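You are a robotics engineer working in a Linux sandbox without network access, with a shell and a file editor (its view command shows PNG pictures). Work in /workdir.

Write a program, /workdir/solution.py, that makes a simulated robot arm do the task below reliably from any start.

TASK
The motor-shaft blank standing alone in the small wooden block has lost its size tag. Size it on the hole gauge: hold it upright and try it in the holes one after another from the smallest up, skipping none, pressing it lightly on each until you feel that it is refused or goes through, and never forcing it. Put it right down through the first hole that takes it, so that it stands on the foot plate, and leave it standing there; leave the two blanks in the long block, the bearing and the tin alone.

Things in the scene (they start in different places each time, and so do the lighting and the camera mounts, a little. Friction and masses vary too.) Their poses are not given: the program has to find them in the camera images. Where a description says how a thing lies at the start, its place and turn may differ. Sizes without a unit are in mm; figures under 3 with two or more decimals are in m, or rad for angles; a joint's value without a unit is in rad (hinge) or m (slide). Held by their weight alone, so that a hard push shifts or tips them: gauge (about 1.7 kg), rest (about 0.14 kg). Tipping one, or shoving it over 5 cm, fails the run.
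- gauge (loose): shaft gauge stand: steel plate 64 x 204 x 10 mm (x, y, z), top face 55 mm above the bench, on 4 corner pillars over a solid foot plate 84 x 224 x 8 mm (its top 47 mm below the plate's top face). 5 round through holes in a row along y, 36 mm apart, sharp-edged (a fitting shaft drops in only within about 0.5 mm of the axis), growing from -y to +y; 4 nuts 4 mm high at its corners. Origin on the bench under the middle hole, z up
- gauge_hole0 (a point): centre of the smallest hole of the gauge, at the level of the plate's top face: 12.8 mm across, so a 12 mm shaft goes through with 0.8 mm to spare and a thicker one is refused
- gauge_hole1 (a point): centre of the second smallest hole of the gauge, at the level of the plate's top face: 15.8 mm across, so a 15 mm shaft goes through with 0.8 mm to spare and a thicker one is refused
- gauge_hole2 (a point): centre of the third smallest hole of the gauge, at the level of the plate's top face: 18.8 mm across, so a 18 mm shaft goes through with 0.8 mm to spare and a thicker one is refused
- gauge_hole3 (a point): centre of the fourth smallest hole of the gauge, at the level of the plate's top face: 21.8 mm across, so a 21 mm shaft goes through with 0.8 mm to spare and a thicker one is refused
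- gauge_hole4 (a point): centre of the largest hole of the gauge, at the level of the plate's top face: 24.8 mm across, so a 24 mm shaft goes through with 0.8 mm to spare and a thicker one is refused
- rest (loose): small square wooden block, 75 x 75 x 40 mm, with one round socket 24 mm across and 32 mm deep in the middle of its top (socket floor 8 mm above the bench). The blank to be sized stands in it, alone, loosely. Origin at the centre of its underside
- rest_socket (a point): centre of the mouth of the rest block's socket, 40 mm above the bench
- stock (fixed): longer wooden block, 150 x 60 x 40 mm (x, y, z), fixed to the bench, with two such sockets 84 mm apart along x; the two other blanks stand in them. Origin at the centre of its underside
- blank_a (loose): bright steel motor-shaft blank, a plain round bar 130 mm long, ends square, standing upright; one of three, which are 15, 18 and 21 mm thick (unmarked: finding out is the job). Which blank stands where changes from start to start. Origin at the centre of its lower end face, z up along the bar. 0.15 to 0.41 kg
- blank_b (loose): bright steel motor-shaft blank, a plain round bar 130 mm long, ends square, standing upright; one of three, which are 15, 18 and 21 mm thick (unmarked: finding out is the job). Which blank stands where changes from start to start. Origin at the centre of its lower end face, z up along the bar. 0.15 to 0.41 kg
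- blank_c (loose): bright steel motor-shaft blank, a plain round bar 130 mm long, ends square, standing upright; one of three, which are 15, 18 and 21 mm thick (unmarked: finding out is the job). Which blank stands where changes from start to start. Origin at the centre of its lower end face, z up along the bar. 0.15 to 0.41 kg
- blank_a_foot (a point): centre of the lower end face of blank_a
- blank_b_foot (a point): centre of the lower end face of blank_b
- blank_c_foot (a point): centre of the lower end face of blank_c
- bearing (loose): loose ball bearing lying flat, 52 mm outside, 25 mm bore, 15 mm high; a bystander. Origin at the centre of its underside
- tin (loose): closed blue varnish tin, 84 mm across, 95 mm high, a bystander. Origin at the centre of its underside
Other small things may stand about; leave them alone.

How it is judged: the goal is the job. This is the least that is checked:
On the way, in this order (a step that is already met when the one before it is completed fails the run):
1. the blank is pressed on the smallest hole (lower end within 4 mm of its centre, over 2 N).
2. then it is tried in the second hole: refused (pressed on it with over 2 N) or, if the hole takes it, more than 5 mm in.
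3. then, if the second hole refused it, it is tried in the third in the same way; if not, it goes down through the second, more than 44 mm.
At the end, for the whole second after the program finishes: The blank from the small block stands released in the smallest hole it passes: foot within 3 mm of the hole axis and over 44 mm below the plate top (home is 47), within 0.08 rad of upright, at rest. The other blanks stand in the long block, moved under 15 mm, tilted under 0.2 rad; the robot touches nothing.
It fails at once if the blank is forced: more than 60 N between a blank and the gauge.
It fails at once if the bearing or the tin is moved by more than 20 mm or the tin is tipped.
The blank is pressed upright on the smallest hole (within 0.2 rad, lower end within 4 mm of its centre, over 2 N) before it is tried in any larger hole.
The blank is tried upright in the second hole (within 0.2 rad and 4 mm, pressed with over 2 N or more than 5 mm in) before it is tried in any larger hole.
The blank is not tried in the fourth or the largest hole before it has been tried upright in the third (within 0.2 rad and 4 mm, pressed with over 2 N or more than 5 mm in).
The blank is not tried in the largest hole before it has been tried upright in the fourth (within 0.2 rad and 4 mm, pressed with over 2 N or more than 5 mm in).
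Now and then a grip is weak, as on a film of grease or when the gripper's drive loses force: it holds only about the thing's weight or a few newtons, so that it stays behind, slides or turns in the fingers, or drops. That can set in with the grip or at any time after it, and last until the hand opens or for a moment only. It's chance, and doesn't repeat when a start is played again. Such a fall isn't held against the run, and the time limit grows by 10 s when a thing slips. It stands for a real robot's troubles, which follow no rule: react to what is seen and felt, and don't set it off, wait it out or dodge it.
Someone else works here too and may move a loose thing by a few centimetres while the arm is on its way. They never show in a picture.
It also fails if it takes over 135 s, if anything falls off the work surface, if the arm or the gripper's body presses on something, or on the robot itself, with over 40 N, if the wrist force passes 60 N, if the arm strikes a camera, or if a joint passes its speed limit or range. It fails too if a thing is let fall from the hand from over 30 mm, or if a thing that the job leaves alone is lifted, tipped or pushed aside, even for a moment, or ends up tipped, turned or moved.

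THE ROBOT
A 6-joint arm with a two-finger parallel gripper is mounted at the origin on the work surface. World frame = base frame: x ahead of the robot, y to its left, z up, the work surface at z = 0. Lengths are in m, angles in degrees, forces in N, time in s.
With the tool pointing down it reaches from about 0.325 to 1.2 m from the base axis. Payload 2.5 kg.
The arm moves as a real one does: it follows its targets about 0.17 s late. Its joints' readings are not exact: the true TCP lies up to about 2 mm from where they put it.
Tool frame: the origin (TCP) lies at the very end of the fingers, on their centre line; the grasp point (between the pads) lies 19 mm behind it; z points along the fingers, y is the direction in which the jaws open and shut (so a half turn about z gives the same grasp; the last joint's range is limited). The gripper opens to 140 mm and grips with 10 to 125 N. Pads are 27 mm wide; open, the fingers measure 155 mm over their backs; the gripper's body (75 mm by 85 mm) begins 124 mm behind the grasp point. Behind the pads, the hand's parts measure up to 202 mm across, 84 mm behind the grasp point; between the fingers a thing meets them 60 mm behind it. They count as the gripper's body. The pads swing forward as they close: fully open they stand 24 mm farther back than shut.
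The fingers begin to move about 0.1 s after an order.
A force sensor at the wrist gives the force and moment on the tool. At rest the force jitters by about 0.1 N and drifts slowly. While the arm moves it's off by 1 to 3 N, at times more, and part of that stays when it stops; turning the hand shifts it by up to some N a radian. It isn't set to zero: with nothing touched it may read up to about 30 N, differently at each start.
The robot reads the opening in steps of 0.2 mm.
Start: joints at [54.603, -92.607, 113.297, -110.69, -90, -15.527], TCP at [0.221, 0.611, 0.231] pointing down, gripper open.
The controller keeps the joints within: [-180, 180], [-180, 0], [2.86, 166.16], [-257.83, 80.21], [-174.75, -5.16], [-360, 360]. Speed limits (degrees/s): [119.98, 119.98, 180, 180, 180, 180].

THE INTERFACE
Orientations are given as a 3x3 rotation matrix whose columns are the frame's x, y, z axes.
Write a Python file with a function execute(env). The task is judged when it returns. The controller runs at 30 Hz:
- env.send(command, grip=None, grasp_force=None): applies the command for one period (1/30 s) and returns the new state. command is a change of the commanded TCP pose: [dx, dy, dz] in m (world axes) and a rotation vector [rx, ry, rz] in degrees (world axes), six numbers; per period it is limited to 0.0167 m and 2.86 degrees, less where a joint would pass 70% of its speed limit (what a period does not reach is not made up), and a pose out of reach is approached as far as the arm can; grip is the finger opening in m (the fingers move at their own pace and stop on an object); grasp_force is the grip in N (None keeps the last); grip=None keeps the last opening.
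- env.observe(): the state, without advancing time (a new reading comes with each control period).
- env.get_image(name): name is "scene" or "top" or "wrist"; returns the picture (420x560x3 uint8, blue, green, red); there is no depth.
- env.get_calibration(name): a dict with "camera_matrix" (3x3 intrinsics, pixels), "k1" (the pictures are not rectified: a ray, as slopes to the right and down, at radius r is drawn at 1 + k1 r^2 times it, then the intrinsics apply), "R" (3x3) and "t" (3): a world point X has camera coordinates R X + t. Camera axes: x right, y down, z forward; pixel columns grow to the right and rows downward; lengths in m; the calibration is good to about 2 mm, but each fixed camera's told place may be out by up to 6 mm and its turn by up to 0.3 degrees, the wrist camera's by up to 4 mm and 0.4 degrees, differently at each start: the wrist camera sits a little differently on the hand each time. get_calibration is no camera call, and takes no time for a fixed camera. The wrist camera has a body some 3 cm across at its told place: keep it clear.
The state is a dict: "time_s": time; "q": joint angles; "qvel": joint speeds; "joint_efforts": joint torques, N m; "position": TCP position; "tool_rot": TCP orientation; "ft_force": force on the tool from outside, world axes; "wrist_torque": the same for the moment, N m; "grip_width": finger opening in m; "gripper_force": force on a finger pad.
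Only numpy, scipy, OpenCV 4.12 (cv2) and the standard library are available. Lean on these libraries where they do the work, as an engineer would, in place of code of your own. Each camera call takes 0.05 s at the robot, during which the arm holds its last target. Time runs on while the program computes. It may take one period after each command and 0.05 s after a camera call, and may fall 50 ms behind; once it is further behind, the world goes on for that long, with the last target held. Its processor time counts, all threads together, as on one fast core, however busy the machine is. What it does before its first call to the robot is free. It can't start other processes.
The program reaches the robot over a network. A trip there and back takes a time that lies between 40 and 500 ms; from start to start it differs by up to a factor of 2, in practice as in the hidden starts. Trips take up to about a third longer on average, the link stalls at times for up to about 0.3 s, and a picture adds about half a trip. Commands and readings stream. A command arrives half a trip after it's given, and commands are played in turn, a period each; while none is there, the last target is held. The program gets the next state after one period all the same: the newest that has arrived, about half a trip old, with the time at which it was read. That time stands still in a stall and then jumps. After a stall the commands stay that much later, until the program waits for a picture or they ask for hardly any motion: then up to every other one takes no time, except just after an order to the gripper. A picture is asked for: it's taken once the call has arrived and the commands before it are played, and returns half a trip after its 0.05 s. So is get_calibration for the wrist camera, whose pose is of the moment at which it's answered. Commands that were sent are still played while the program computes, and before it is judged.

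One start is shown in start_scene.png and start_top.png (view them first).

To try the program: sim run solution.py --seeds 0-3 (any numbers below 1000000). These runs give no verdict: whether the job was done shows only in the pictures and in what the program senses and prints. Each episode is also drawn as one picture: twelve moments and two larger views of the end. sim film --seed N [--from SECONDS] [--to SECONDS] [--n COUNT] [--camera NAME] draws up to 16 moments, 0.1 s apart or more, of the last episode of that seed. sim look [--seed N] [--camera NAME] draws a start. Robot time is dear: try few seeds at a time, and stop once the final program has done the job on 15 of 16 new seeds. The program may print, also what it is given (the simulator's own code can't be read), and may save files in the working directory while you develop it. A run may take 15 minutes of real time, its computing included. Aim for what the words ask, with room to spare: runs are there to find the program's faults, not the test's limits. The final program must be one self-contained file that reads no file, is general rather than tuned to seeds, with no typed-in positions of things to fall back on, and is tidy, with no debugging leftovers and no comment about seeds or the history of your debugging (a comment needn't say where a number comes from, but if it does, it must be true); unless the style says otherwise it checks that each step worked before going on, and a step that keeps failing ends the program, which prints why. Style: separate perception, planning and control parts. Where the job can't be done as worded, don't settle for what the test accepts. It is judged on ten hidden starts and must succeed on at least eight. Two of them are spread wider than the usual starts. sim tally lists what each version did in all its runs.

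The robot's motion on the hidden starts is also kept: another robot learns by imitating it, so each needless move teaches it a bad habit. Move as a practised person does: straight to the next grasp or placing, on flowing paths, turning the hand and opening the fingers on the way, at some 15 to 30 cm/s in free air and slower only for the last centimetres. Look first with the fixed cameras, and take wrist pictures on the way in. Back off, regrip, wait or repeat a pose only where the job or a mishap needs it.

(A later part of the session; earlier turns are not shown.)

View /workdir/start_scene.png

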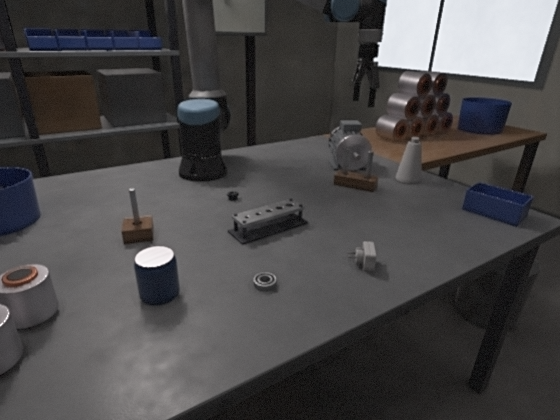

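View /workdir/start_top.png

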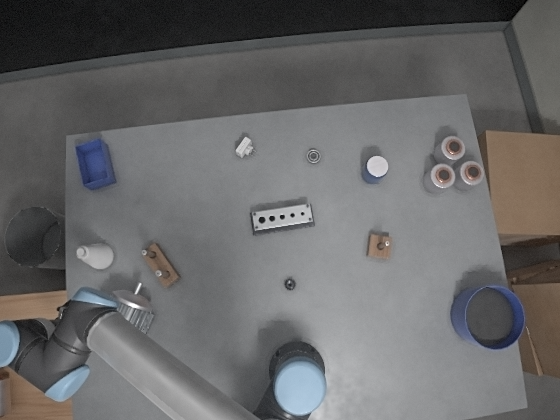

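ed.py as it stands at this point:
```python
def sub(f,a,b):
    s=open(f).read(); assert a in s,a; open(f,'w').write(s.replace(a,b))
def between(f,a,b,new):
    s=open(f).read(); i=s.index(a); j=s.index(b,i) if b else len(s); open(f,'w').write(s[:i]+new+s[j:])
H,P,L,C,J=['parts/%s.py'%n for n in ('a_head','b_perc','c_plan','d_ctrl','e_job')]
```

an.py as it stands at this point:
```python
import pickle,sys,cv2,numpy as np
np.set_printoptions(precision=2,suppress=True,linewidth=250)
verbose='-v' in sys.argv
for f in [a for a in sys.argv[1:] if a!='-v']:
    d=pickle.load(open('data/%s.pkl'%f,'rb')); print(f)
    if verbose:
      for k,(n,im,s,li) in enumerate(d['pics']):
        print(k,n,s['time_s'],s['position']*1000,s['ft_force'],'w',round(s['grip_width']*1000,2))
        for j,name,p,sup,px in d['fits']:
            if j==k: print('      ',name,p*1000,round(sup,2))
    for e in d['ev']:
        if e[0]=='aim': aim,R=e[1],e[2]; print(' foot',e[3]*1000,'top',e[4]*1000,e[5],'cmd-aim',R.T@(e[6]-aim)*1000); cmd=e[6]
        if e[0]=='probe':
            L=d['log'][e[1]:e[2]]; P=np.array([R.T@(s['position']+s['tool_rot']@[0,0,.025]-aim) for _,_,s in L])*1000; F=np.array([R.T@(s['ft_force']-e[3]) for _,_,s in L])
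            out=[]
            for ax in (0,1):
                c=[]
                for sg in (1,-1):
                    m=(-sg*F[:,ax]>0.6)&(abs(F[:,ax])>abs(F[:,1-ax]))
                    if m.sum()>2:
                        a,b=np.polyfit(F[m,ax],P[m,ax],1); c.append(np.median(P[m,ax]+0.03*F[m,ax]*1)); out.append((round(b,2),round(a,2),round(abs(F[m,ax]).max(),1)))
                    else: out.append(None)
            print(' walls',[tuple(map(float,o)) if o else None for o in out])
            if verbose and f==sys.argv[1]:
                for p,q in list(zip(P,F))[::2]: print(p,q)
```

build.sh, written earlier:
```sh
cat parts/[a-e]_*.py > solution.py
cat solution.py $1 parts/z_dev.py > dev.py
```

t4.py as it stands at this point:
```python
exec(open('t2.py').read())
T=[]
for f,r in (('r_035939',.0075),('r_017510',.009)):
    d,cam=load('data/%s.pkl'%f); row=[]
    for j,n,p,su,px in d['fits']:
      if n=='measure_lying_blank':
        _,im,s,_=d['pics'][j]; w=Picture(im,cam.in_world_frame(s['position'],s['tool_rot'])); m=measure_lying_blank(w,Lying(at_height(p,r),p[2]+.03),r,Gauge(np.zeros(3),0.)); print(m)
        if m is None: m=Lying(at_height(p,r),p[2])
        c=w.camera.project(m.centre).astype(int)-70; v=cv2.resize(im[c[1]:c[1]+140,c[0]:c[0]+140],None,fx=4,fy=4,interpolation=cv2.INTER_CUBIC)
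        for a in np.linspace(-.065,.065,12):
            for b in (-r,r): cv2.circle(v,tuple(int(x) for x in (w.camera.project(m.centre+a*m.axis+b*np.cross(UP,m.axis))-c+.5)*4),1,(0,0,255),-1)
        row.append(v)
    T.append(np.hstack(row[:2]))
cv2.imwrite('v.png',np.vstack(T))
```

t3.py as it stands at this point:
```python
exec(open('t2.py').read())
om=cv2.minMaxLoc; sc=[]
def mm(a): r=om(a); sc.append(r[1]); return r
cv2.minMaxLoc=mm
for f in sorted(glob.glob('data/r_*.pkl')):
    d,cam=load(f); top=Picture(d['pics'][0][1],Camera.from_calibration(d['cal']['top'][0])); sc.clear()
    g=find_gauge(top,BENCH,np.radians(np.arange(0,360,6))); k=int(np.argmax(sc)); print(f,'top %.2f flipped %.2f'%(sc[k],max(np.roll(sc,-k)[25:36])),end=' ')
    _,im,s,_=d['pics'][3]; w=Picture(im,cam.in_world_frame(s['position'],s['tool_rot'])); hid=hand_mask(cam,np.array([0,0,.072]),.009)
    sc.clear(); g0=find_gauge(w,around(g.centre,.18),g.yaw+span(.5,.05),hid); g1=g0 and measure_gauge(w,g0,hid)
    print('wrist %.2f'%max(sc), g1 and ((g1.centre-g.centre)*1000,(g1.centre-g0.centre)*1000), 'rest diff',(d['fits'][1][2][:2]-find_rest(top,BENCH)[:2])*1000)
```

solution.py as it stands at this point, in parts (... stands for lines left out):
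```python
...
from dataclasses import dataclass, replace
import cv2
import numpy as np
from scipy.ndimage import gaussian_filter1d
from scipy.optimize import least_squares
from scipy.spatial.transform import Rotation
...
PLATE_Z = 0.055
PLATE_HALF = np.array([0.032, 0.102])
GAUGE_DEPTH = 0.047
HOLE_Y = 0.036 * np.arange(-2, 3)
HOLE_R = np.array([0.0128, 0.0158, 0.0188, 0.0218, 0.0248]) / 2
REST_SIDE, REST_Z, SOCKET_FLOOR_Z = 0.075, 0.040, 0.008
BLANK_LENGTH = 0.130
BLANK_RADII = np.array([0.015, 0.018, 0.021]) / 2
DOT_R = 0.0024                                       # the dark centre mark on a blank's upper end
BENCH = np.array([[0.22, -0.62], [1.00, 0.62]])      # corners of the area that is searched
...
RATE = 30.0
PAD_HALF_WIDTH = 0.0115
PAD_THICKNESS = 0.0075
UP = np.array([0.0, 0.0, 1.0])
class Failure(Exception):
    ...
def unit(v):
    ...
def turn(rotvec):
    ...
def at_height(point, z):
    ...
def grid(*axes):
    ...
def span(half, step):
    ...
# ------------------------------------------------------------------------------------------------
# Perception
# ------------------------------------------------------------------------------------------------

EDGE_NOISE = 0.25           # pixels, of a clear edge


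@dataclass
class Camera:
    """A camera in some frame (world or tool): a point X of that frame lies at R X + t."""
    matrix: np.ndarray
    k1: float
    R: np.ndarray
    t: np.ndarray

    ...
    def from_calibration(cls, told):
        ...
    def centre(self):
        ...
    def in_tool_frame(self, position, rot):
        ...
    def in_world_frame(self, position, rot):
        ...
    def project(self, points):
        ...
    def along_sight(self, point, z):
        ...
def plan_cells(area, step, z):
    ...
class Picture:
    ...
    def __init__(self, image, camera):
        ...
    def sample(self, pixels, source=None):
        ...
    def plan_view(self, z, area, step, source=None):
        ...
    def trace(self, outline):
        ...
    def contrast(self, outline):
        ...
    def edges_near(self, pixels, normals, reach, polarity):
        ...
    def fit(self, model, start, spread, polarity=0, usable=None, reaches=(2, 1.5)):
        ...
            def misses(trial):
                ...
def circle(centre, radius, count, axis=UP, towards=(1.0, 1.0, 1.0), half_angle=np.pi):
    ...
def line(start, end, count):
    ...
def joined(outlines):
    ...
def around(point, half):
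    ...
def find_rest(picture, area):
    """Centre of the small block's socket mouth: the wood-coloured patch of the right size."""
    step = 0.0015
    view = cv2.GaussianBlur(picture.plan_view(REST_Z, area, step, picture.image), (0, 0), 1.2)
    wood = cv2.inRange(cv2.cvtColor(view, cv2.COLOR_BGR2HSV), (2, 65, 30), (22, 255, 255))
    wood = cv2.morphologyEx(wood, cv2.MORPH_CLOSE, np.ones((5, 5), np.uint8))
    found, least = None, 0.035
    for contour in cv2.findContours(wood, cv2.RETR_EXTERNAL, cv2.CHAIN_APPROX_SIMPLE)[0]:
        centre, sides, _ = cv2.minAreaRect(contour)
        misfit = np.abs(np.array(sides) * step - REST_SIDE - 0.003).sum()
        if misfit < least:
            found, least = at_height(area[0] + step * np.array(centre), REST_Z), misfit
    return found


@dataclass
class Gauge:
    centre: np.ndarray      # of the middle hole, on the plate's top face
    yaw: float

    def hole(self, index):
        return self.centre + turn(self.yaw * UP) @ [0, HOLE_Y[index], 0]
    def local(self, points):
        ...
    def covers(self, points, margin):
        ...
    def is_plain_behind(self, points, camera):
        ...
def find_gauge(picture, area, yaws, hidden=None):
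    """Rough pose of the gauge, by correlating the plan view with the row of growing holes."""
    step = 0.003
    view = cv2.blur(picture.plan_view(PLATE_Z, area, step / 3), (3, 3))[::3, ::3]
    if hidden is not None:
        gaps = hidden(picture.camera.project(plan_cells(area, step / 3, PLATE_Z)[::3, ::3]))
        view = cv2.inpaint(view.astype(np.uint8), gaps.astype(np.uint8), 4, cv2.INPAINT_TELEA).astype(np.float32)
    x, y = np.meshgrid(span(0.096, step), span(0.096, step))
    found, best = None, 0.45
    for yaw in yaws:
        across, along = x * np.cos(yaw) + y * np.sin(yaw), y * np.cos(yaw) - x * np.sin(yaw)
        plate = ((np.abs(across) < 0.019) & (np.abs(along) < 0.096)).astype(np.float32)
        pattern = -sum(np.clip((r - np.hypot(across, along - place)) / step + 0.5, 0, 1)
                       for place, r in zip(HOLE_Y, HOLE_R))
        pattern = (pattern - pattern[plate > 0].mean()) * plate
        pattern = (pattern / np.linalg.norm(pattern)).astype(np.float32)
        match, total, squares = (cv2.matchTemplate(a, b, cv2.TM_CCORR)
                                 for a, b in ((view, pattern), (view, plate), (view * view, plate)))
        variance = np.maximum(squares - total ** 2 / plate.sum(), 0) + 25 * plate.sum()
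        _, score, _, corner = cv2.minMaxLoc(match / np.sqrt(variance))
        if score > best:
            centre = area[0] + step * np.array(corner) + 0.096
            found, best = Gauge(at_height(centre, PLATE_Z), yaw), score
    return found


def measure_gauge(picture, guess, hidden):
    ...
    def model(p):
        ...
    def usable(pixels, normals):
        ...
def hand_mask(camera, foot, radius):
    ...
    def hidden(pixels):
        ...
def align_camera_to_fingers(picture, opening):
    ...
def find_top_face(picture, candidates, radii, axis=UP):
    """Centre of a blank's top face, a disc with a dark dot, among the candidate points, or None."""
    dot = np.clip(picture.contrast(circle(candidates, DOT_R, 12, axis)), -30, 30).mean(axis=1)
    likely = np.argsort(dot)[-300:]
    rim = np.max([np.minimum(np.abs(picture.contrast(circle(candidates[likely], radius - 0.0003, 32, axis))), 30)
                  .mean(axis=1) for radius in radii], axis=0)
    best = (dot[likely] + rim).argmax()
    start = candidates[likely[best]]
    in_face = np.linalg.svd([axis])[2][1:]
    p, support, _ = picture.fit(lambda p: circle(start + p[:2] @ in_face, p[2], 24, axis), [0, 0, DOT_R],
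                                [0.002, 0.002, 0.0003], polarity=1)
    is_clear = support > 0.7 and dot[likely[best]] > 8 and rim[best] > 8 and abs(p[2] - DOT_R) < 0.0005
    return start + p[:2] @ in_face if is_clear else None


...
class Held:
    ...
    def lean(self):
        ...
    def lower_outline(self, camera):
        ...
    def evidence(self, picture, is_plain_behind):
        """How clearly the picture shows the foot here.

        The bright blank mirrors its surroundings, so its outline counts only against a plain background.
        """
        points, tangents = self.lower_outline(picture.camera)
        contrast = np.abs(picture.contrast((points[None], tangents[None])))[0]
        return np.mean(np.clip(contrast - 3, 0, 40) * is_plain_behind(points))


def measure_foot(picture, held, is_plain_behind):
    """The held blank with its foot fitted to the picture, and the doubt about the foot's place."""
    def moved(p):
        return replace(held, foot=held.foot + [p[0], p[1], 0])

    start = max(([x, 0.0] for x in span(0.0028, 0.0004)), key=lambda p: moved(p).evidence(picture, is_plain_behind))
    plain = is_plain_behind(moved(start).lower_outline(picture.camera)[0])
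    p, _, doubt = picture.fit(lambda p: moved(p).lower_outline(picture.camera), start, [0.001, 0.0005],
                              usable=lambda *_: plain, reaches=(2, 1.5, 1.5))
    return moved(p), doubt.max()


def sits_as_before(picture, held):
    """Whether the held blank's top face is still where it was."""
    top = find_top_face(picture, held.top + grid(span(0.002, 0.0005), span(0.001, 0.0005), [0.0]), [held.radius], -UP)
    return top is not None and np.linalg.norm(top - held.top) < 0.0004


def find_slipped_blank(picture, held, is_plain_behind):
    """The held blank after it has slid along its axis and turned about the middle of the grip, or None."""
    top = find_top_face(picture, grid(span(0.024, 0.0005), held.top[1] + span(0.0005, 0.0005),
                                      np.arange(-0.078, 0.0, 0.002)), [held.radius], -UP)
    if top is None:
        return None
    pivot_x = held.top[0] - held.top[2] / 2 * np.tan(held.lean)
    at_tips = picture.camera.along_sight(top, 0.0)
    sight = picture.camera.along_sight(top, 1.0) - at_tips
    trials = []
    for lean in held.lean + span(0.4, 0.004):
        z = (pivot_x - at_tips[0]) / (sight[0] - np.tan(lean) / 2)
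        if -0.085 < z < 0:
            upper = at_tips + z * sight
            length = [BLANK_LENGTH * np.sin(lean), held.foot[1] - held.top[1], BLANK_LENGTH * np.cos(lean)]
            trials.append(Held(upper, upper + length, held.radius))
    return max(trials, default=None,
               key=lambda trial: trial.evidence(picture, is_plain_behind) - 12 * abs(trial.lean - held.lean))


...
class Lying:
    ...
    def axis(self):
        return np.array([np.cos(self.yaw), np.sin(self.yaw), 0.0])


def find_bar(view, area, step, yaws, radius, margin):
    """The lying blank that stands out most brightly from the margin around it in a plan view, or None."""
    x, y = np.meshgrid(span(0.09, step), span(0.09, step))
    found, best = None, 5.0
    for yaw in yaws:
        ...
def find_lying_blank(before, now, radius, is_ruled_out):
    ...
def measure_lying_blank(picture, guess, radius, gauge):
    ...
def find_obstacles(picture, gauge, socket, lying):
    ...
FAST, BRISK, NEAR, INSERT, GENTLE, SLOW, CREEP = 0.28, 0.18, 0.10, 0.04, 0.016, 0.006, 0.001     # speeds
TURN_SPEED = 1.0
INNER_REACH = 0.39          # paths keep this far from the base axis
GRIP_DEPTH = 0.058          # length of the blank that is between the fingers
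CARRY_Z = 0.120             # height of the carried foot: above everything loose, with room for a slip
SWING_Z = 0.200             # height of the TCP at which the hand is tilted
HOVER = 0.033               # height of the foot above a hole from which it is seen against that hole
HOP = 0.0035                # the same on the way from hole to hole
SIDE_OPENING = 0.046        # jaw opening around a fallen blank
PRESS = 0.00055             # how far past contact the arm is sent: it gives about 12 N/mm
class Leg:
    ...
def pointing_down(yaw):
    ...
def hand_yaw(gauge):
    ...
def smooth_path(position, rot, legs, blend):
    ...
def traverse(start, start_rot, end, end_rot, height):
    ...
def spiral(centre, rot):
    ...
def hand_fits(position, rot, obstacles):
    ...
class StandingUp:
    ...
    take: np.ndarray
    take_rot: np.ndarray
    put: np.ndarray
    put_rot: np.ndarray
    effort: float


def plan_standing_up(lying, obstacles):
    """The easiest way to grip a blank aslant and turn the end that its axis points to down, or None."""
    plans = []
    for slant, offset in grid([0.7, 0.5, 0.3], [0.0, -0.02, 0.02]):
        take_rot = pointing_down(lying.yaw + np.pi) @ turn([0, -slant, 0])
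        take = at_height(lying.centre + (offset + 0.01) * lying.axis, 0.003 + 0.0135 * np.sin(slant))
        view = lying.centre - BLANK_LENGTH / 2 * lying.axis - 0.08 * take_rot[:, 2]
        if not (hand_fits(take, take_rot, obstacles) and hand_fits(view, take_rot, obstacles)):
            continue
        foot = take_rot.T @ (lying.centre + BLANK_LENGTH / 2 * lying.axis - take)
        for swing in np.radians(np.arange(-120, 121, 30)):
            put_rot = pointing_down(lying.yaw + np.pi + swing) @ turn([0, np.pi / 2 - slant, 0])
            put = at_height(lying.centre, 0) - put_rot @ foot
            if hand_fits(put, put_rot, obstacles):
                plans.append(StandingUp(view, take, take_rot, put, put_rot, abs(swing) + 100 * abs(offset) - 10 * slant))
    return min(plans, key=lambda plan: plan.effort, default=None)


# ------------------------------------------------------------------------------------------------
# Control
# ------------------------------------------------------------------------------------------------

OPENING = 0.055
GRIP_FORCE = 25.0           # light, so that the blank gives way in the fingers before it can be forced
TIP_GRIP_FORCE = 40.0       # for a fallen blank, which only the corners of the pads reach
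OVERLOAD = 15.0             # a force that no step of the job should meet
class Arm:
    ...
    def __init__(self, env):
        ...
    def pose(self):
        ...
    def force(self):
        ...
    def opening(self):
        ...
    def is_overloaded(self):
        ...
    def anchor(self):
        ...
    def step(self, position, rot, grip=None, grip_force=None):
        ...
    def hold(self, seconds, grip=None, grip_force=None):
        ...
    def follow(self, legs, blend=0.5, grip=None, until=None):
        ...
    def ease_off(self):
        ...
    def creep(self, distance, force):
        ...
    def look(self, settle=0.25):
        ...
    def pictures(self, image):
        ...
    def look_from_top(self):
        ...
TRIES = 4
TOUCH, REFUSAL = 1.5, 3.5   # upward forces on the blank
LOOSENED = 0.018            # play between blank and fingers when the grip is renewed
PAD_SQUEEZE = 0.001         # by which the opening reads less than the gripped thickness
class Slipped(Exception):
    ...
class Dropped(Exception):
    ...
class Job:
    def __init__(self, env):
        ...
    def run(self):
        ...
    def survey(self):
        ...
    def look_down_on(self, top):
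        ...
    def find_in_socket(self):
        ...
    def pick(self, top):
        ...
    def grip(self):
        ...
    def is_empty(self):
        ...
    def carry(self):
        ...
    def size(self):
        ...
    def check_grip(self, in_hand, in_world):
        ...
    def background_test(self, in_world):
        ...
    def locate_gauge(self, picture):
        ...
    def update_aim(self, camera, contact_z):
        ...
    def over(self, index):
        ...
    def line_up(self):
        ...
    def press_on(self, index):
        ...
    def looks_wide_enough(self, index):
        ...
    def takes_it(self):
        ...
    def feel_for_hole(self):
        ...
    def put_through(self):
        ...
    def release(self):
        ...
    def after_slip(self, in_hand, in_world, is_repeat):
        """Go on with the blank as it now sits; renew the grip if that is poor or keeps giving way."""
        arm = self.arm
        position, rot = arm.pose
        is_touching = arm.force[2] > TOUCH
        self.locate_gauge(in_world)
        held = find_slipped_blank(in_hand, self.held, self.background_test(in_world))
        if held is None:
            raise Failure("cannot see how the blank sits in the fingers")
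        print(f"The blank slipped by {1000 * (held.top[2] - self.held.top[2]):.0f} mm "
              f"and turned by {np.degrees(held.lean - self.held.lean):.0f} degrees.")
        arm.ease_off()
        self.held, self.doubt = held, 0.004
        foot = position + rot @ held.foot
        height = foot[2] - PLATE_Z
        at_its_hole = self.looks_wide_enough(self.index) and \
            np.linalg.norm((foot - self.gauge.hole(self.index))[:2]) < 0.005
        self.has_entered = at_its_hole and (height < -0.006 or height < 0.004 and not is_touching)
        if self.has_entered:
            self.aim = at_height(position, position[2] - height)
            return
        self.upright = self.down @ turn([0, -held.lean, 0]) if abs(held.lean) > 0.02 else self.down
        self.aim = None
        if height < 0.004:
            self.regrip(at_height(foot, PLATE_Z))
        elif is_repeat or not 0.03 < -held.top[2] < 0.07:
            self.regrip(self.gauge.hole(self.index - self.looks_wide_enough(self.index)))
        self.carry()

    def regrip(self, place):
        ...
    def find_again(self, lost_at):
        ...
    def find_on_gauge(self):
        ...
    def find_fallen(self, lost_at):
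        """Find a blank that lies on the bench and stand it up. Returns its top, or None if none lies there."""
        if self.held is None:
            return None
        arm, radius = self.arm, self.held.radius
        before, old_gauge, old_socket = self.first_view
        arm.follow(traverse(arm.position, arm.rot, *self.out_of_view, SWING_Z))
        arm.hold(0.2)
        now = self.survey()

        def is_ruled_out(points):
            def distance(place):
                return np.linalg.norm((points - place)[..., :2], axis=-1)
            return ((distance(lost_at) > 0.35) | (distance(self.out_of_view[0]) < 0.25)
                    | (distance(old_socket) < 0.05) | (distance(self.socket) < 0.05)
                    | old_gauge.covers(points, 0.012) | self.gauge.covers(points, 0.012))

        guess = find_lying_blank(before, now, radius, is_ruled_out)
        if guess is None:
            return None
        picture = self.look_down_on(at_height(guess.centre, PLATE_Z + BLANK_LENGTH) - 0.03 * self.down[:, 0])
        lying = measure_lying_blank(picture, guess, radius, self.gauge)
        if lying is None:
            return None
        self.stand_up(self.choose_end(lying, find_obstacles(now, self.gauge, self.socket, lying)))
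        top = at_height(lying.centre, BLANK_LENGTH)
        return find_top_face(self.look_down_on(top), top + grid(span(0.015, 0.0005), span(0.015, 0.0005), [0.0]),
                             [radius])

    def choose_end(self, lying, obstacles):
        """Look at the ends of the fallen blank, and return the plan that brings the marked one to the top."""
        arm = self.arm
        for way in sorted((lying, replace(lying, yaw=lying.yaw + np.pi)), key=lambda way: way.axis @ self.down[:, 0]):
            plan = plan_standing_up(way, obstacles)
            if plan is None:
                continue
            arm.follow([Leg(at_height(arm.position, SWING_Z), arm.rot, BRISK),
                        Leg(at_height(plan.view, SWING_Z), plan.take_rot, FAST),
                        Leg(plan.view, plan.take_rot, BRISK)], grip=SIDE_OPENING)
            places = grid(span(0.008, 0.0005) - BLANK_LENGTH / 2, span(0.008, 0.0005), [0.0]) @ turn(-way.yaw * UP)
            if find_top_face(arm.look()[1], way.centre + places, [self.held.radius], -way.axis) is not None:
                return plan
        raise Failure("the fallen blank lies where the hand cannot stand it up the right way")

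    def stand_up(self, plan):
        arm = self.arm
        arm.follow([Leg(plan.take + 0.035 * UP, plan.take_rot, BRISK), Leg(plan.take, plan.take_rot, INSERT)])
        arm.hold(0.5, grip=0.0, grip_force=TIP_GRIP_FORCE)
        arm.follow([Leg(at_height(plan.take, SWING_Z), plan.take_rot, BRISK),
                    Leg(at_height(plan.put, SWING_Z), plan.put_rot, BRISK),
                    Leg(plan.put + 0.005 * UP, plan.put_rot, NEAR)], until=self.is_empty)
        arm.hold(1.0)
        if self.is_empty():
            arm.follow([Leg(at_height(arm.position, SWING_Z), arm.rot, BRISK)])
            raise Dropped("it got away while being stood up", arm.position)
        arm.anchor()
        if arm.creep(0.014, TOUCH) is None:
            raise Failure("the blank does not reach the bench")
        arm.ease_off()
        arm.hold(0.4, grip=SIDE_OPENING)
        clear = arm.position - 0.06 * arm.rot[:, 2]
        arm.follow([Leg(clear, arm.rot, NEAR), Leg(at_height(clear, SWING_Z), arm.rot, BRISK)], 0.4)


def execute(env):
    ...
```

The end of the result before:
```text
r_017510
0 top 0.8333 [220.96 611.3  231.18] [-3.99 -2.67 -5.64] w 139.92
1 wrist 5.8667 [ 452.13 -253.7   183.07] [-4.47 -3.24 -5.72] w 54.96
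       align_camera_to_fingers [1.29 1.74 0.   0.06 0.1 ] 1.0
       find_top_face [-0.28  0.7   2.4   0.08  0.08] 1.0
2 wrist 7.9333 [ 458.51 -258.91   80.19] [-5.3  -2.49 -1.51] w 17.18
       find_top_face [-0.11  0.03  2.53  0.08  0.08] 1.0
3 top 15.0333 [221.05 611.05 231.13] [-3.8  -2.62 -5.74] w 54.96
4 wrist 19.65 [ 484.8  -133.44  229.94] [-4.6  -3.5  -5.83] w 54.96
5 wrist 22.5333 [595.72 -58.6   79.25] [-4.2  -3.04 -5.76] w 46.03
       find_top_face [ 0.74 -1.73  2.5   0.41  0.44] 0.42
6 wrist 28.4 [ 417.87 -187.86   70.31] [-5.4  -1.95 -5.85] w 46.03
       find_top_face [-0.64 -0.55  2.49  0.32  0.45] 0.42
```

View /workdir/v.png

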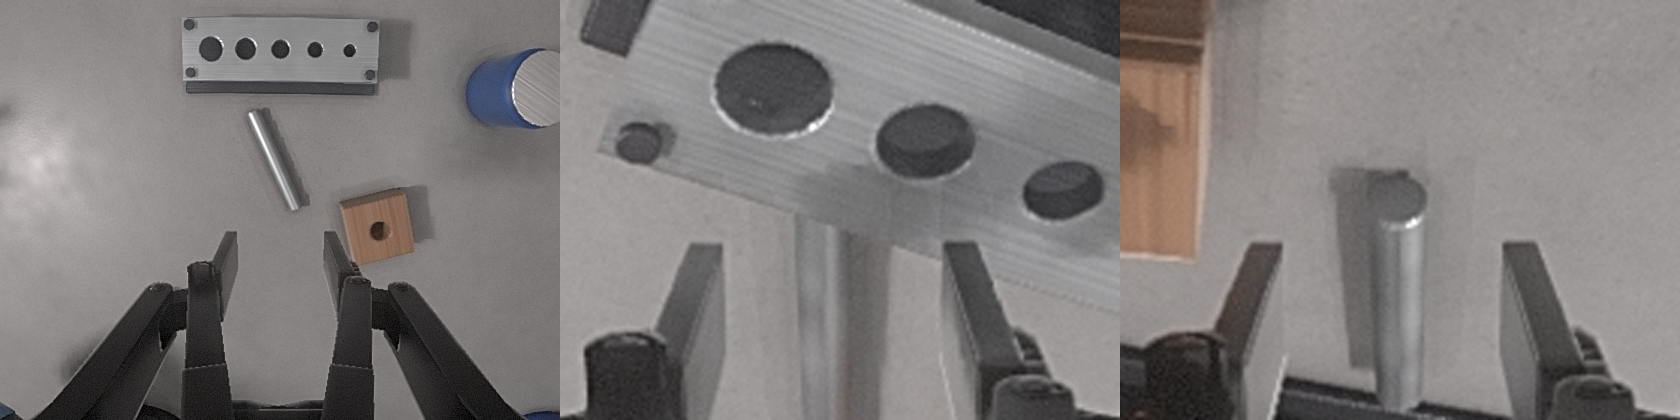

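```bash
cd /workdir; python3 - <<'E'
from ed import *
between(J,'    def choose_end','    def stand_up','''    def choose_end(self, lying, obstacles):
        """Look at one end of the fallen blank, and return the plan that brings its marked end to the top."""
        arm = self.arm
        ways = sorted((lying, replace(lying, yaw=lying.yaw + np.pi)), key=lambda way: way.axis @ self.down[:, 0])
        plans = [plan_standing_up(way, obstacles) for way in ways]
        for way, plan, other in zip(ways, plans, plans[::-1]):
            end = way.centre - BLANK_LENGTH / 2 * way.axis
            if plan is None or not sight_is_clear(plan.view + plan.take_rot @ arm.camera.centre, end, obstacles):
                continue
            self.swing_to(plan.view, plan.take_rot)
            places = end + grid(span(0.008, 0.0005), span(0.008, 0.0005), [0.0])
            if find_top_face(arm.look()[1], places, [self.held.radius], -way.axis) is not None:
                return plan
            if other is not None:
                self.swing_to(other.take + 0.035 * UP, other.take_rot)
                return other
        raise Failure("the fallen blank lies where the hand cannot stand it up the right way")

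    def swing_to(self, position, rot):
        arm = self.arm
        height = max(SWING_Z, arm.position[2])
        arm.follow([Leg(at_height(arm.position, height), arm.rot, BRISK), Leg(at_height(position, height), rot, FAST),
                    Leg(position, rot, BRISK)], grip=SIDE_OPENING)

''')
sub(L,'@dataclass\nclass StandingUp','''def sight_is_clear(eye, point, obstacles):
    direction = unit(eye - point)
    along = (obstacles - point) @ direction
    return not np.any((along > 0.01) & (np.linalg.norm(np.cross(obstacles - point, direction), axis=1) < 0.015))


@dataclass
class StandingUp''')
E
sh build.sh parts/y_fault.py;  printf 'hop 0.5 4\ncarry 0.5 12\ncarry 0.5 12\nhop 0.0 999\n' > faults.txt; for s in 13 9 7 15; do sim run dev.py --seeds $s | grep -v '^1 run'; done
```

```text
seed 13: ran (34.14 s, 0.76 s of it while the program computed)
  peaks (forces smoothed over 0.04 s; joint_speed as a share of its limit): {'wrist_N': 33.73, 'joint_speed': 0.31}; upsets: ['gauge was moved 32 mm at 14.5 s']
  printed:
    FAULT hop 0.5 4
    Lost the blank: it slid out of the fingers.
    Hole 1: 6.0 N, 1.3 mm off its centre.
    fault at 18.7833
    The blank slipped by 3 mm and turned by 0 degrees.
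    Hole 2: 5.6 N, 0.1 mm off its centre.
    Hole 3: 0.2 N, 0.1 mm off its centre.
    Done: the blank stands in the 18.8 mm hole.
    r_014499
seed 13 drawn, picture: /workdir/pics/film_26_13.png
seed 9: ran (66.4 s, 1.42 s of it while the program computed)
  peaks (forces smoothed over 0.04 s; joint_speed as a share of its limit): {'wrist_N': 7.16, 'joint_speed': 0.61}; upsets: ['gauge was moved 22 mm at 10.3 s']
  printed:
    FAULT carry 0.5 12
    fault at 8.95
    Lost the blank: it slid out of the fingers.
    Hole 1: 6.5 N, 0.6 mm off its centre.
    Hole 2: 5.4 N, 0.3 mm off its centre.
    Hole 3: 0.2 N, 0.3 mm off its centre.
    Done: the blank stands in the 18.8 mm hole.
    r_017510
seed 9 drawn, picture: /workdir/pics/film_27_9.png
seed 7: ran (20.44 s, 1.1 s of it while the program computed)
  peaks (forces smoothed over 0.04 s; joint_speed as a share of its limit): {'wrist_N': 3.94, 'joint_speed': 0.32}
  printed:
    FAULT carry 0.5 12
    fault at 9.25
    Lost the blank: it slid out of the fingers.
    Stopped: the fallen blank lies where the hand cannot stand it up the right way.
    r_035939
seed 7 drawn, picture: /workdir/pics/film_28_7.png
seed 15: ran (33.91 s, 0.86 s of it while the program computed)
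  peaks (forces smoothed over 0.04 s; joint_speed as a share of its limit): {'wrist_N': 28.79, 'joint_speed': 0.36}
  printed:
    FAULT hop 0.0 999
    Hole 1: 7.1 N, 1.4 mm off its centre.
    fault at 15.0583
    The blank slipped by -5 mm and turned by -8 degrees.
    The blank slipped by 6 mm and turned by -15 degrees.
    Hole 2: 7.1 N, 0.4 mm off its centre.
    Hole 3: 0.1 N, 0.2 mm off its centre.
    Done: the blank stands in the 18.8 mm hole.
    r_013505
seed 15 drawn, picture: /workdir/pics/film_29_15.png
```

```bash
cd /workdir; python3 an.py -v r_013505 | cut -c1-150; cat > t5.py <<'E'
exec(open('t2.py').read())
d,cam=load('data/r_035939.pkl'); c=Camera.from_calibration(d['cal']['top'][0]); a=Picture(d['pics'][0][1],c); b=Picture(d['pics'][3][1],c)
Y=np.radians(np.arange(0,360,6)); g=find_gauge(b,BENCH,Y); s0=find_rest(b,BENCH)
l=find_lying_blank(a,b,.0075,lambda p:(np.linalg.norm((p-s0)[...,:2],axis=-1)<.05)|(p[...,1]>.3))
_,im,s,_=d['pics'][4]; m=measure_lying_blank(Picture(im,cam.in_world_frame(s['position'],s['tool_rot'])),l,.0075,g); ob=find_obstacles(b,g,s0,m); print(m,g,s0)
for w in (m,replace(m,yaw=m.yaw+np.pi)):
    p=plan_standing_up(w,ob); print(p, p and sight_is_clear(p.view+p.take_rot@cam.centre,w.centre-.065*w.axis,ob))
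e=pickle.load(open('data/r_013505.pkl','rb'))
cv2.imwrite('v.png',np.hstack([im]+[cv2.resize(e['pics'][k][1][180:320,220:340],(360,420),interpolation=cv2.INTER_CUBIC) for k in (4,5,6,7)]))
E
python3 t5.py
```

View /workdir/v.png

```text
r_013505
0 top 0.65 [220.96 611.31 231.22] [-1.7  -1.52  3.55] w 139.92
1 wrist 5.9333 [ 343.3  -339.11  183.15] [-1.6  -2.53  3.46] w 54.96
       align_camera_to_fingers [ 0.3  -3.76  0.    0.06  0.08] 0.81
       find_top_face [0.11 0.87 2.38 0.08 0.08] 1.0
2 wrist 8.1083 [ 356.19 -349.74   80.1 ] [-2.24 -0.92  8.86] w 17.18
       find_top_face [-0.02  0.22  2.56  0.05  0.06] 1.0
3 wrist 11.5417 [495.7   12.96 159.71] [-1.45 -2.24  1.29] w 17.18
       find_top_face [ 0.03 -0.04  2.6   0.06  0.07] 1.0
       measure_gauge [ 518.02   81.77   55.66 5967.03    0.      0.05    0.07] 0.96
       measure_foot [ 0.01 -0.59  0.13  0.14] 0.83
4 wrist 14.7917 [496.91  12.37 127.07] [-2.68 -2.1   8.37] w 17.18
       find_top_face [ 0.01 -0.02  2.58  0.06  0.06] 1.0
       measure_gauge [ 517.59   80.78   56.61 5967.02   -0.02    0.05    0.06] 0.97
5 wrist 16.7417 [509.32  44.83 129.  ] [-4.18 -6.29 32.03] w 18.09
       find_top_face [0.13 0.16 2.54 0.06 0.07] 1.0
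       measure_gauge [ 517.33   81.13   56.13 5968.4    -0.02    0.05    0.05] 0.95
       find_top_face [-0.04 -0.17  2.59  0.07  0.07] 1.0
6 wrist 18.4333 [511.33  44.47 155.22] [-1.48 -2.47  3.28] w 18.09
       find_top_face [-0.12  0.66  3.07  0.46  0.29] 0.33
       measure_gauge [ 517.43   81.11   56.22 5967.65    0.      0.04    0.06] 0.96
       find_top_face [-0.21  0.04  2.46  0.08  0.09] 1.0
7 wrist 21.725 [506.56  46.82 127.27] [-0.58 -2.59  5.62] w 17.18
       find_top_face [-0.03 -0.11  2.55  0.06  0.07] 1.0
8 wrist 23.2 [506.47  46.79 159.8 ] [-1.52 -2.35  1.29] w 17.18
       find_top_face [ 0.01 -0.02  2.56  0.06  0.07] 1.0
       measure_gauge [ 517.61   81.15   56.41 5968.48   -0.04    0.05    0.05] 0.97
       measure_foot [ 0.1  -0.16  0.09  0.12] 0.88
9 wrist 26.4833 [506.75  46.72 127.21] [-2.69 -1.99  8.39] w 17.18
       find_top_face [-0.01 -0.05  2.56  0.06  0.06] 1.0
       measure_gauge [ 517.56   80.89   56.34 5968.03   -0.01    0.05    0.05] 0.96
10 wrist 28.4083 [517.52  80.73 126.79] [-1.39 -2.4   1.38] w 17.18
       find_top_face [ 0.01 -0.05  2.54  0.06  0.06] 1.0
       measure_gauge [ 517.73   80.98   56.22 5968.47    0.02    0.05    0.04] 0.95
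11 wrist 32.4333 [517.82  80.67 177.94] [-1.63 -2.54  3.53] w 54.96
       find_top_face [0.6  0.34 2.46 0.09 0.08] 1.0
Lying(centre=array([ 0.54, -0.07,  0.01]), yaw=np.float64(1.8449555921538758)) Gauge(centre=array([0.49, 0.19, 0.06]), yaw=np.float64(6.073745796940266)) [ 0.58 -0.21  0.04]
StandingUp(view=array([ 0.57, -0.17,  0.08]), take=array([ 0.54, -0.06,  0.01]), take_rot=array([[ 0.24, -0.96, -0.13],
       [-0.84, -0.27,  0.46],
       [-0.48,  0.  , -0.88]]), put=array([ 0.54, -0.07,  0.05]), put_rot=array([[ 0.13, -0.96,  0.24],
       [-0.46, -0.27, -0.84],
       [ 0.88,  0.  , -0.48]]), effort=np.float64(-5.0)) False
StandingUp(view=array([0.51, 0.05, 0.07]), take=array([ 0.55, -0.1 ,  0.01]), take_rot=array([[-0.21,  0.96,  0.17],
       [ 0.74,  0.27, -0.62],
       [-0.64,  0.  , -0.76]]), put=array([ 0.54, -0.07,  0.04]), put_rot=array([[-0.17,  0.96, -0.21],
       [ 0.62,  0.27,  0.74],
       [ 0.76,  0.  , -0.64]]), effort=np.float64(-5.0)) False
```

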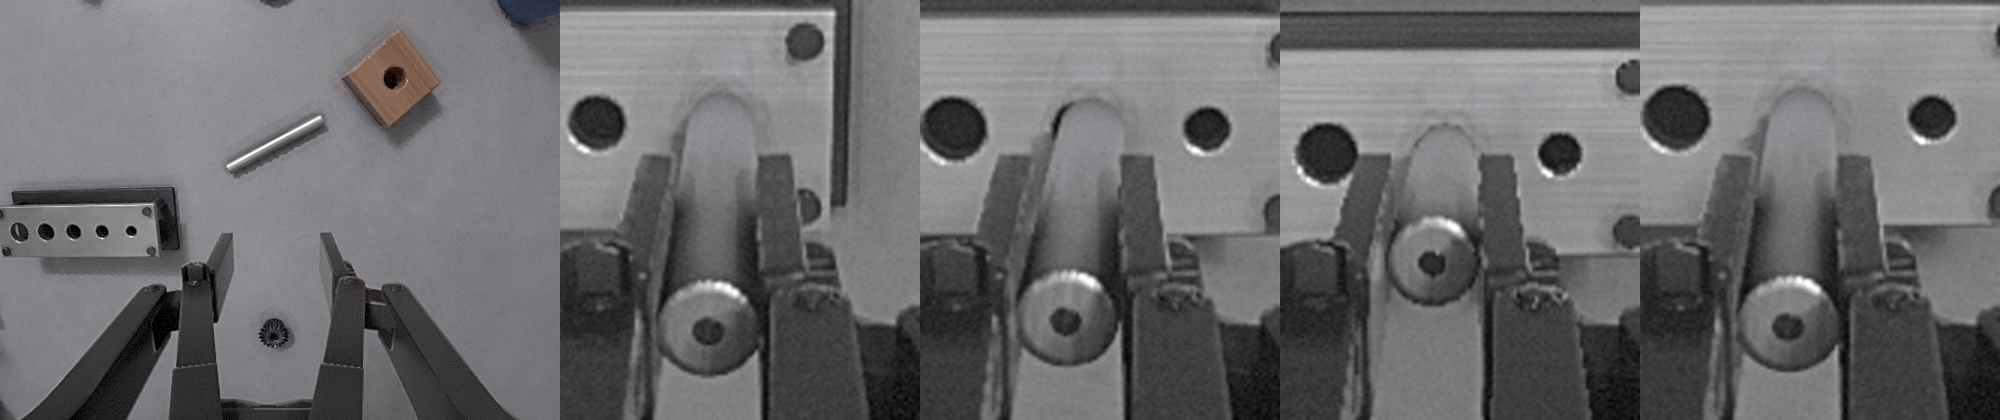

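```bash
cd /workdir; python3 - <<'E'
from ed import *
between(P,'        points, tangents = self.lower_outline(picture.camera)','def measure_foot','''        points, tangents = (part[5:25] for part in self.lower_outline(picture.camera))
        contrast = np.abs(picture.contrast((points[None], tangents[None])))[0]
        return np.mean(np.clip(contrast - 3, 0, 30) * is_plain_behind(points))


''')
sub(P,'"""How clearly the picture shows the foot here.','"""How clearly the picture shows the front of the foot\'s rim here.')
sub(P,'''def find_slipped_blank(picture, held, is_plain_behind):
    """The held blank after it has slid along its axis and turned about the middle of the grip, or None."""''','''def find_slipped_blank(picture, held, is_plain_behind, supports):
    """The held blank after it has slid along its axis and turned about the middle of the grip, or None.

    Its top face leaves open how much of each. That is settled by the foot's outline, by the surfaces that
    the foot may be felt to stand on (supports, along the tool's z), and by a turn being the less likely.
    """''')
sub(P,'span(0.4, 0.004)','span(0.2, 0.004)')
between(P,'    return max(trials, default','@dataclass\nclass Lying','''
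    def plausibility(trial):
        gap = min([abs(trial.foot[2] - z) for z in supports] + [0.006])
        return trial.evidence(picture, is_plain_behind) - 70 * abs(trial.lean - held.lean) - 3000 * gap

    return max(trials, key=plausibility, default=None)


''')
sub(J,'''        held = find_slipped_blank(in_hand, self.held, self.background_test(in_world))
''','''        plate = (position[2] + (rot[:, 0] * self.held.foot[0])[2] - PLATE_Z) / -rot[2, 2]
        supports = [plate, plate + GAUGE_DEPTH] if is_touching else []
        held = find_slipped_blank(in_hand, self.held, self.background_test(in_world), supports)
''')
between(L,'def sight_is_clear','def plan_standing_up','''def slanted(lying, slant):
    """Hand orientation with the fingers slanting along a fallen blank's axis, the camera trailing."""
    return pointing_down(lying.yaw + np.pi) @ turn([0, -slant, 0])


def plan_end_view(lying, eye, obstacles):
    """A TCP pose from which the camera (at eye, in the tool frame) sees a fallen blank's rear end, or None."""
    for slant in (0.6, 0.45, 0.3):
        rot = slanted(lying, slant)
        position = lying.end(-1) - 0.08 * rot[:, 2]
        sight, offsets = unit(position + rot @ eye - lying.end(-1)), obstacles - lying.end(-1)
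        in_the_way = (offsets @ sight > 0.01) & (np.linalg.norm(np.cross(offsets, sight), axis=1) < 0.01)
        if hand_fits(position, rot, obstacles) and not in_the_way.any():
            return position, rot
    return None


@dataclass
class StandingUp:
    """TCP poses for standing a fallen blank up where it lies."""
    take: np.ndarray
    take_rot: np.ndarray
    put: np.ndarray
    put_rot: np.ndarray
    effort: float


''')
between(L,'def plan_standing_up',None,'''def plan_standing_up(lying, obstacles):
    """The easiest way to grip a fallen blank aslant and turn its front end down, or None."""
    plans = []
    for slant, offset in grid([0.7, 0.5, 0.3], [0.0, -0.02, 0.02]):
        take_rot = slanted(lying, slant)
        take = at_height(lying.centre + (offset + 0.01) * lying.axis, 0.003 + 0.0135 * np.sin(slant))
        if not hand_fits(take, take_rot, obstacles):
            continue
        foot = take_rot.T @ (lying.end(1) - take)
        for swing in np.radians(np.arange(-120, 121, 30)):
            put_rot = turn(swing * UP) @ slanted(lying, slant - np.pi / 2)
            put = at_height(lying.centre, 0) - put_rot @ foot
            if hand_fits(put, put_rot, obstacles):
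                plans.append(StandingUp(take, take_rot, put, put_rot, abs(swing) + 100 * abs(offset) - 10 * slant))
    return min(plans, key=lambda plan: plan.effort, default=None)


''')
sub(P,'''        return np.array([np.cos(self.yaw), np.sin(self.yaw), 0.0])
''','''        return np.array([np.cos(self.yaw), np.sin(self.yaw), 0.0])

    def end(self, sign):
        return self.centre + sign * BLANK_LENGTH / 2 * self.axis

    def reversed(self):
        return Lying(self.centre, self.yaw + np.pi)
''')
sub(J,'''        self.stand_up(self.choose_end(lying, find_obstacles(now, self.gauge, self.socket, lying)))
''','''        obstacles = find_obstacles(now, self.gauge, self.socket, lying)
        plan = plan_standing_up(self.foot_first(lying, obstacles), obstacles)
        if plan is None:
            raise Failure("the fallen blank lies where the hand has no room to stand it up")
        self.stand_up(plan)
''')
between(J,'    def choose_end','    def swing_to','''    def foot_first(self, lying, obstacles):
        """Look at one end of the fallen blank, and return the blank with its axis pointing to the unmarked end."""
        for way in sorted((lying, lying.reversed()), key=lambda way: -way.axis @ self.down[:, 0]):
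            view = plan_end_view(way, self.arm.camera.centre, obstacles)
            if view is not None:
                self.swing_to(*view)
                places = way.end(-1) + grid(span(0.008, 0.0005), span(0.008, 0.0005), [0.0])
                is_marked = find_top_face(self.arm.look()[1], places, [self.held.radius], -way.axis) is not None
                return way if is_marked else way.reversed()
        raise Failure("neither end of the fallen blank can be seen")

''')
sub(J,'''        arm.follow([Leg(plan.take + 0.035 * UP, plan.take_rot, BRISK), Leg(plan.take, plan.take_rot, INSERT)])
''','''        self.swing_to(plan.take + 0.03 * UP, plan.take_rot, Leg(plan.take, plan.take_rot, INSERT))
''')
between(J,'    def swing_to','    def stand_up','''    def swing_to(self, position, rot, *onward):
        """Go to a pose with the hand aslant, turning it well above the bench."""
        arm = self.arm
        is_big_turn = Rotation.from_matrix(rot @ arm.rot.T).magnitude() > 0.5
        height = max(SWING_Z if is_big_turn else position[2], arm.position[2])
        arm.follow([Leg(at_height(arm.position, height), arm.rot, BRISK), Leg(at_height(position, height), rot, FAST),
                    Leg(position, rot, BRISK), *onward], grip=SIDE_OPENING)

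''')
E
sh build.sh parts/y_fault.py
cat > t6.py <<'E'
exec(open('t2.py').read())
for f,r,ks,k0 in (('r_013505',.009,(5,6),3),('r_014499',.009,range(5,8),None)):
    d,cam=load('data/%s.pkl'%f)
    print([(j,n) for j,n,*_ in d['fits'] if n=='measure_foot'])
    k0=k0 or [j for j,n,*_ in d['fits'] if n=='measure_foot'][0]; ks=ks if f=='r_013505' else [k0+2]
    top=find_top_face(Picture(d['pics'][k0][1],cam),grid(span(.012,.0005),span(.003,.0005),[-.058]),[r],-UP); held=Held(top,top+[0,0,.13],r)
    for k in ks:
        _,im,s,_=d['pics'][k]; P,R=s['position'],s['tool_rot']; wc=cam.in_world_frame(P,R)
        p=[p for j,n,p,*_ in d['fits'] if j==k and n=='measure_gauge'][0]; g=Gauge(p[:3],p[3]); plate=(P[2]-.055)/-R[2,2]
        for sup in ([],[plate,plate+.047]):
            h=find_slipped_blank(Picture(im,cam),held,lambda q:g.is_plain_behind(P+q@R.T,wc),sup); print(f,k,len(sup),h.top*1000,h.foot*1000,np.degrees(h.lean).round(1),'plate',round(plate*1000,1),'hand tilt',np.degrees(np.arccos(-R[2,2])).round(1))
E
python3 t6.py
```

```text
[(3, 'measure_foot'), (8, 'measure_foot')]
r_013505 5 0 [ -0.85  -0.52 -55.  ] [-2.41 -0.52 74.99] -0.7 plate 74.0 hand tilt 0.3
r_013505 5 2 [ -0.85  -0.52 -55.  ] [-2.41 -0.52 74.99] -0.7 plate 74.0 hand tilt 0.3
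r_013505 6 0 [ -1.35  -0.22 -29.04] [  0.21  -0.22 100.95] 0.7 plate 101.2 hand tilt 7.8
r_013505 6 2 [ -1.35  -0.22 -29.04] [  0.21  -0.22 100.95] 0.7 plate 101.2 hand tilt 7.8
[(5, 'measure_foot'), (9, 'measure_foot')]
r_014499 7 0 [ -1.29  -0.23 -54.43] [ 0.27 -0.23 75.56] 0.7 plate 75.0 hand tilt 0.1
r_014499 7 2 [ -1.29  -0.23 -54.43] [ 0.27 -0.23 75.56] 0.7 plate 75.0 hand tilt 0.1
```

```bash
cd /workdir; mkdir -p tops; for s in $(seq 100 139); do p=$(sim look --seed $s --camera top | awk '{print $2}'); mv $p tops/$s.png; done
cat > t7.py <<'E'
src=open('t2.py').read(); sol=open('solution.py').read()
sol=sol.replace("    is_clear = support","    G.append((dot[likely[best]],rim[best],support,p[2]*1000))\n    is_clear = support").replace("    return found\n\n\n@dataclass\nclass Gauge","    G.append(least)\n    return found\n\n\n@dataclass\nclass Gauge")
G=[]; exec(sol); exec(src.split('\n',1)[1])
for f in sorted(glob.glob('data/r_*.pkl')):
    d,cam=load(f); out=[]
    s=d['pics'][1][2]; w=Picture(d['pics'][1][1],cam.in_world_frame(s['position'],s['tool_rot'])); r=find_rest(w,around(s['position'],.14)); mis=G[-1]
    t=find_top_face(w,at_height(r,.138)+grid(span(.036,.0006),span(.036,.0006),[0.]),BLANK_RADII); pre=G[-1]; G.clear()
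    for n,im,s,_ in d['pics'][2:]:
        if n=='wrist' and .0135<s['grip_width']<.021 and s['tool_rot'][2,2]<-.999:
            rad=BLANK_RADII[np.abs(2*BLANK_RADII-s['grip_width']-.001).argmin()]
            find_top_face(Picture(im,cam),grid(span(.012,.0005),span(.003,.0005),[-.058]),[rad],-UP)
    print(f,'misfit %.3f'%mis,(t-r)[:2]*1000,'pre',np.array(pre),'hand min',np.min(G,0))
c=Camera.from_calibration(d['cal']['top'][0]); om=cv2.minMaxLoc; sc=[]; T=[]
def mm(a): r=om(a); sc.append(r[1]); return r
cv2.minMaxLoc=mm
for f in sorted(glob.glob('tops/*.png')):
    p=Picture(cv2.imread(f),c); r=find_rest(p,BENCH); sc.clear(); g=find_gauge(p,BENCH,np.radians(np.arange(0,360,6))); k=int(np.argmax(sc))
    v=p.plan_view(.04,around(r,.025),.002,p.image) if r is not None else p.image; h=cv2.cvtColor(v,cv2.COLOR_BGR2HSV).reshape(-1,3)
    print(f,'%.3f'%G[-1],r,np.median(h,0),g.centre,round(np.degrees(g.yaw)),'%.2f %.2f'%(sc[k],max(np.roll(sc,-k)[25:36])))
E
python3 t7.py
```

```text
data/r_003150.pkl misfit 0.005 [-2.21 -1.4 ] pre [29.47 26.95  1.    2.39] hand min [25.11 21.34  0.92  2.49]
data/r_006915.pkl misfit 0.009 [-1.01  1.31] pre [30.   26.51  1.    2.31] hand min [26.92 21.81  0.96  2.39]
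data/r_008507.pkl misfit 0.009 [-0.42  0.3 ] pre [30.   21.8   1.    2.47] hand min [21.34 23.08  0.88  2.47]
data/r_011778.pkl misfit 0.003 [-1.93  1.02] pre [30.   26.42  1.    2.23] hand min [29.13 21.85  1.    2.25]
data/r_012364.pkl misfit 0.007 [-0.12 -0.48] pre [29.99 23.72  1.    2.37] hand min [ 1.55 12.96  0.25  2.45]
data/r_013505.pkl misfit 0.006 [0.14 0.06] pre [30.   27.09  1.    2.38] hand min [29.19 23.12  1.    2.54]
data/r_014421.pkl misfit 0.003 [-3.04  0.48] pre [30.   26.8   1.    2.32] hand min [29.3  24.76  1.    2.53]
data/r_014499.pkl misfit 0.008 [-2.7   0.46] pre [30.   26.12  1.    2.42] hand min [27.68 18.89  0.96  2.49]
data/r_017510.pkl misfit 0.008 [-2.86 -0.15] pre [30.   26.49  1.    2.45] hand min [27.25 22.33  0.92  2.49]
data/r_020478.pkl misfit 0.007 [-1.2  -0.36] pre [30.   26.    1.    2.32] hand min [29.28 21.75  1.    2.44]
data/r_021058.pkl misfit 0.007 [-0.7  -0.32] pre [30.   28.79  1.    2.38] hand min [30.   22.91  1.    2.51]
data/r_024086.pkl misfit 0.006 [-2.12 -0.47] pre [30.   26.39  1.    2.4 ] hand min [15.29 21.45  0.88  2.55]
data/r_025128.pkl misfit 0.008 [-2.37 -0.62] pre [30.   28.68  1.    2.26] hand min [30.   24.19  0.96  2.37]
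data/r_030217.pkl misfit 0.011 [-1.    0.06] pre [30.   29.81  1.    2.42] hand min [30.  19.7  1.   2.5]
data/r_035939.pkl misfit 0.009 [0.05 0.35] pre [30.   22.54  1.    2.38] hand min [23.55 24.45  0.92  2.45]
tops/100.png 0.031 [ 0.48 -0.22  0.04] [ 10.  69. 114.] [0.48 0.19 0.06] 348 0.93 0.63
tops/101.png 0.006 [ 0.43 -0.31  0.04] [ 11.  88. 138.] [0.52 0.05 0.06] 12 0.86 0.63
tops/102.png 0.003 [ 0.33 -0.3   0.04] [ 12.  88. 127.] [0.47 0.09 0.06] 0 0.93 0.64
tops/103.png 0.006 [ 0.38 -0.35  0.04] [ 12.  91. 130.] [ 0.52 -0.05  0.06] 24 0.87 0.70
tops/104.png 0.012 [ 0.47 -0.2   0.04] [ 10.  89. 130.] [0.66 0.1  0.06] 348 0.90 0.67
tops/105.png 0.005 [ 0.38 -0.28  0.04] [ 12.  86. 115.] [0.51 0.03 0.06] 6 0.91 0.69
tops/106.png 0.005 [ 0.67 -0.22  0.04] [ 12.   96.5 105. ] [0.49 0.08 0.06] 6 0.88 0.73
tops/107.png 0.007 [ 0.46 -0.29  0.04] [ 11.  92. 127.] [0.47 0.11 0.06] 18 0.85 0.67
tops/108.png 0.024 [ 0.36 -0.31  0.04] [ 12.  76. 106.] [0.46 0.01 0.06] 0 0.90 0.63
tops/109.png 0.034 [ 0.44 -0.25  0.04] [  9.  71. 127.] [0.42 0.18 0.06] 0 0.89 0.64
tops/110.png 0.021 [ 0.57 -0.12  0.04] [ 11.  74. 121.] [0.63 0.15 0.06] 6 0.92 0.65
tops/111.png 0.005 [ 0.46 -0.21  0.04] [ 12.  89. 136.] [ 0.58 -0.04  0.06] 12 0.92 0.64
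tops/112.png 0.006 [ 0.67 -0.28  0.04] [ 12.  98. 102.] [0.57 0.08 0.06] 348 0.86 0.71
tops/113.png 0.025 [ 0.6  -0.31  0.04] [ 11.  74. 133.] [ 0.47 -0.09  0.06] 12 0.88 0.68
tops/114.png 0.002 [ 0.59 -0.34  0.04] [ 12.  86. 104.] [ 0.47 -0.11  0.06] 12 0.91 0.70
tops/115.png 0.004 [ 0.55 -0.38  0.04] [ 11.  93. 106.] [0.56 0.02 0.06] 18 0.90 0.66
tops/116.png 0.035 None [ 30.   4. 110.] [0.55 0.12 0.06] 24 0.87 0.61
tops/117.png 0.006 [ 0.5  -0.34  0.04] [ 11.  82. 114.] [0.46 0.11 0.06] 0 0.94 0.64
tops/118.png 0.007 [ 0.43 -0.39  0.04] [ 11. 100.  92.] [0.7  0.07 0.06] 354 0.89 0.73
tops/119.png 0.010 [ 0.52 -0.3   0.04] [ 11.  82. 142.] [ 0.66 -0.01  0.06] 354 0.89 0.68
tops/120.png 0.010 [ 0.64 -0.21  0.04] [ 11.  79. 131.] [ 0.52 -0.06  0.06] 12 0.93 0.67
tops/121.png 0.011 [ 0.54 -0.14  0.04] [ 11.  82. 111.] [0.6  0.17 0.06] 12 0.91 0.66
tops/122.png 0.035 None [100.  10. 101.] [ 0.67 -0.06  0.06] 354 0.84 0.69
tops/123.png 0.011 [ 0.46 -0.31  0.04] [ 11.  85. 128.] [0.49 0.08 0.06] 354 0.88 0.66
tops/124.png 0.011 [ 0.57 -0.14  0.04] [ 11.  77. 128.] [0.63 0.13 0.06] 18 0.92 0.62
tops/125.png 0.023 [ 0.62 -0.2   0.04] [ 11.  73. 108.] [0.66 0.03 0.06] 354 0.92 0.70
tops/126.png 0.007 [ 0.51 -0.37  0.04] [ 11.  98. 112.] [0.59 0.08 0.06] 24 0.89 0.58
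tops/127.png 0.035 None [105.   6. 100.] [0.42 0.11 0.06] 24 0.85 0.62
tops/128.png 0.007 [ 0.68 -0.18  0.04] [ 12.  94. 127.] [0.47 0.09 0.06] 0 0.88 0.71
tops/129.png 0.003 [ 0.56 -0.23  0.04] [ 11.  94. 125.] [0.42 0.09 0.06] 24 0.87 0.69
tops/130.png 0.013 [ 0.46 -0.3   0.04] [ 12.  92. 108.] [ 0.42 -0.03  0.06] 0 0.87 0.72
tops/131.png 0.004 [ 0.48 -0.24  0.04] [ 10.   97.  124.5] [0.5  0.11 0.06] 354 0.86 0.70
tops/132.png 0.003 [ 0.63 -0.29  0.04] [ 10.  93. 118.] [0.54 0.09 0.06] 24 0.89 0.70
tops/133.png 0.007 [ 0.62 -0.32  0.04] [  9.  91. 116.] [ 0.5  -0.    0.06] 0 0.83 0.70
tops/134.png 0.025 [ 0.41 -0.18  0.04] [ 11.  71. 130.] [0.47 0.1  0.06] 18 0.93 0.67
tops/135.png 0.017 [ 0.51 -0.25  0.04] [ 10.  79. 109.] [0.43 0.08 0.06] 24 0.84 0.71
tops/136.png 0.004 [ 0.53 -0.18  0.04] [ 11.  96. 105.] [0.46 0.11 0.06] 0 0.93 0.74
tops/137.png 0.008 [ 0.65 -0.27  0.04] [ 11.  84. 139.] [0.55 0.11 0.06] 12 0.91 0.62
tops/138.png 0.013 [ 0.69 -0.1   0.04] [ 10.   80.5 111. ] [0.52 0.08 0.06] 24 0.87 0.69
tops/139.png 0.010 [ 0.62 -0.34  0.04] [ 12.  90. 107.] [0.61 0.15 0.06] 348 0.89 0.68
```

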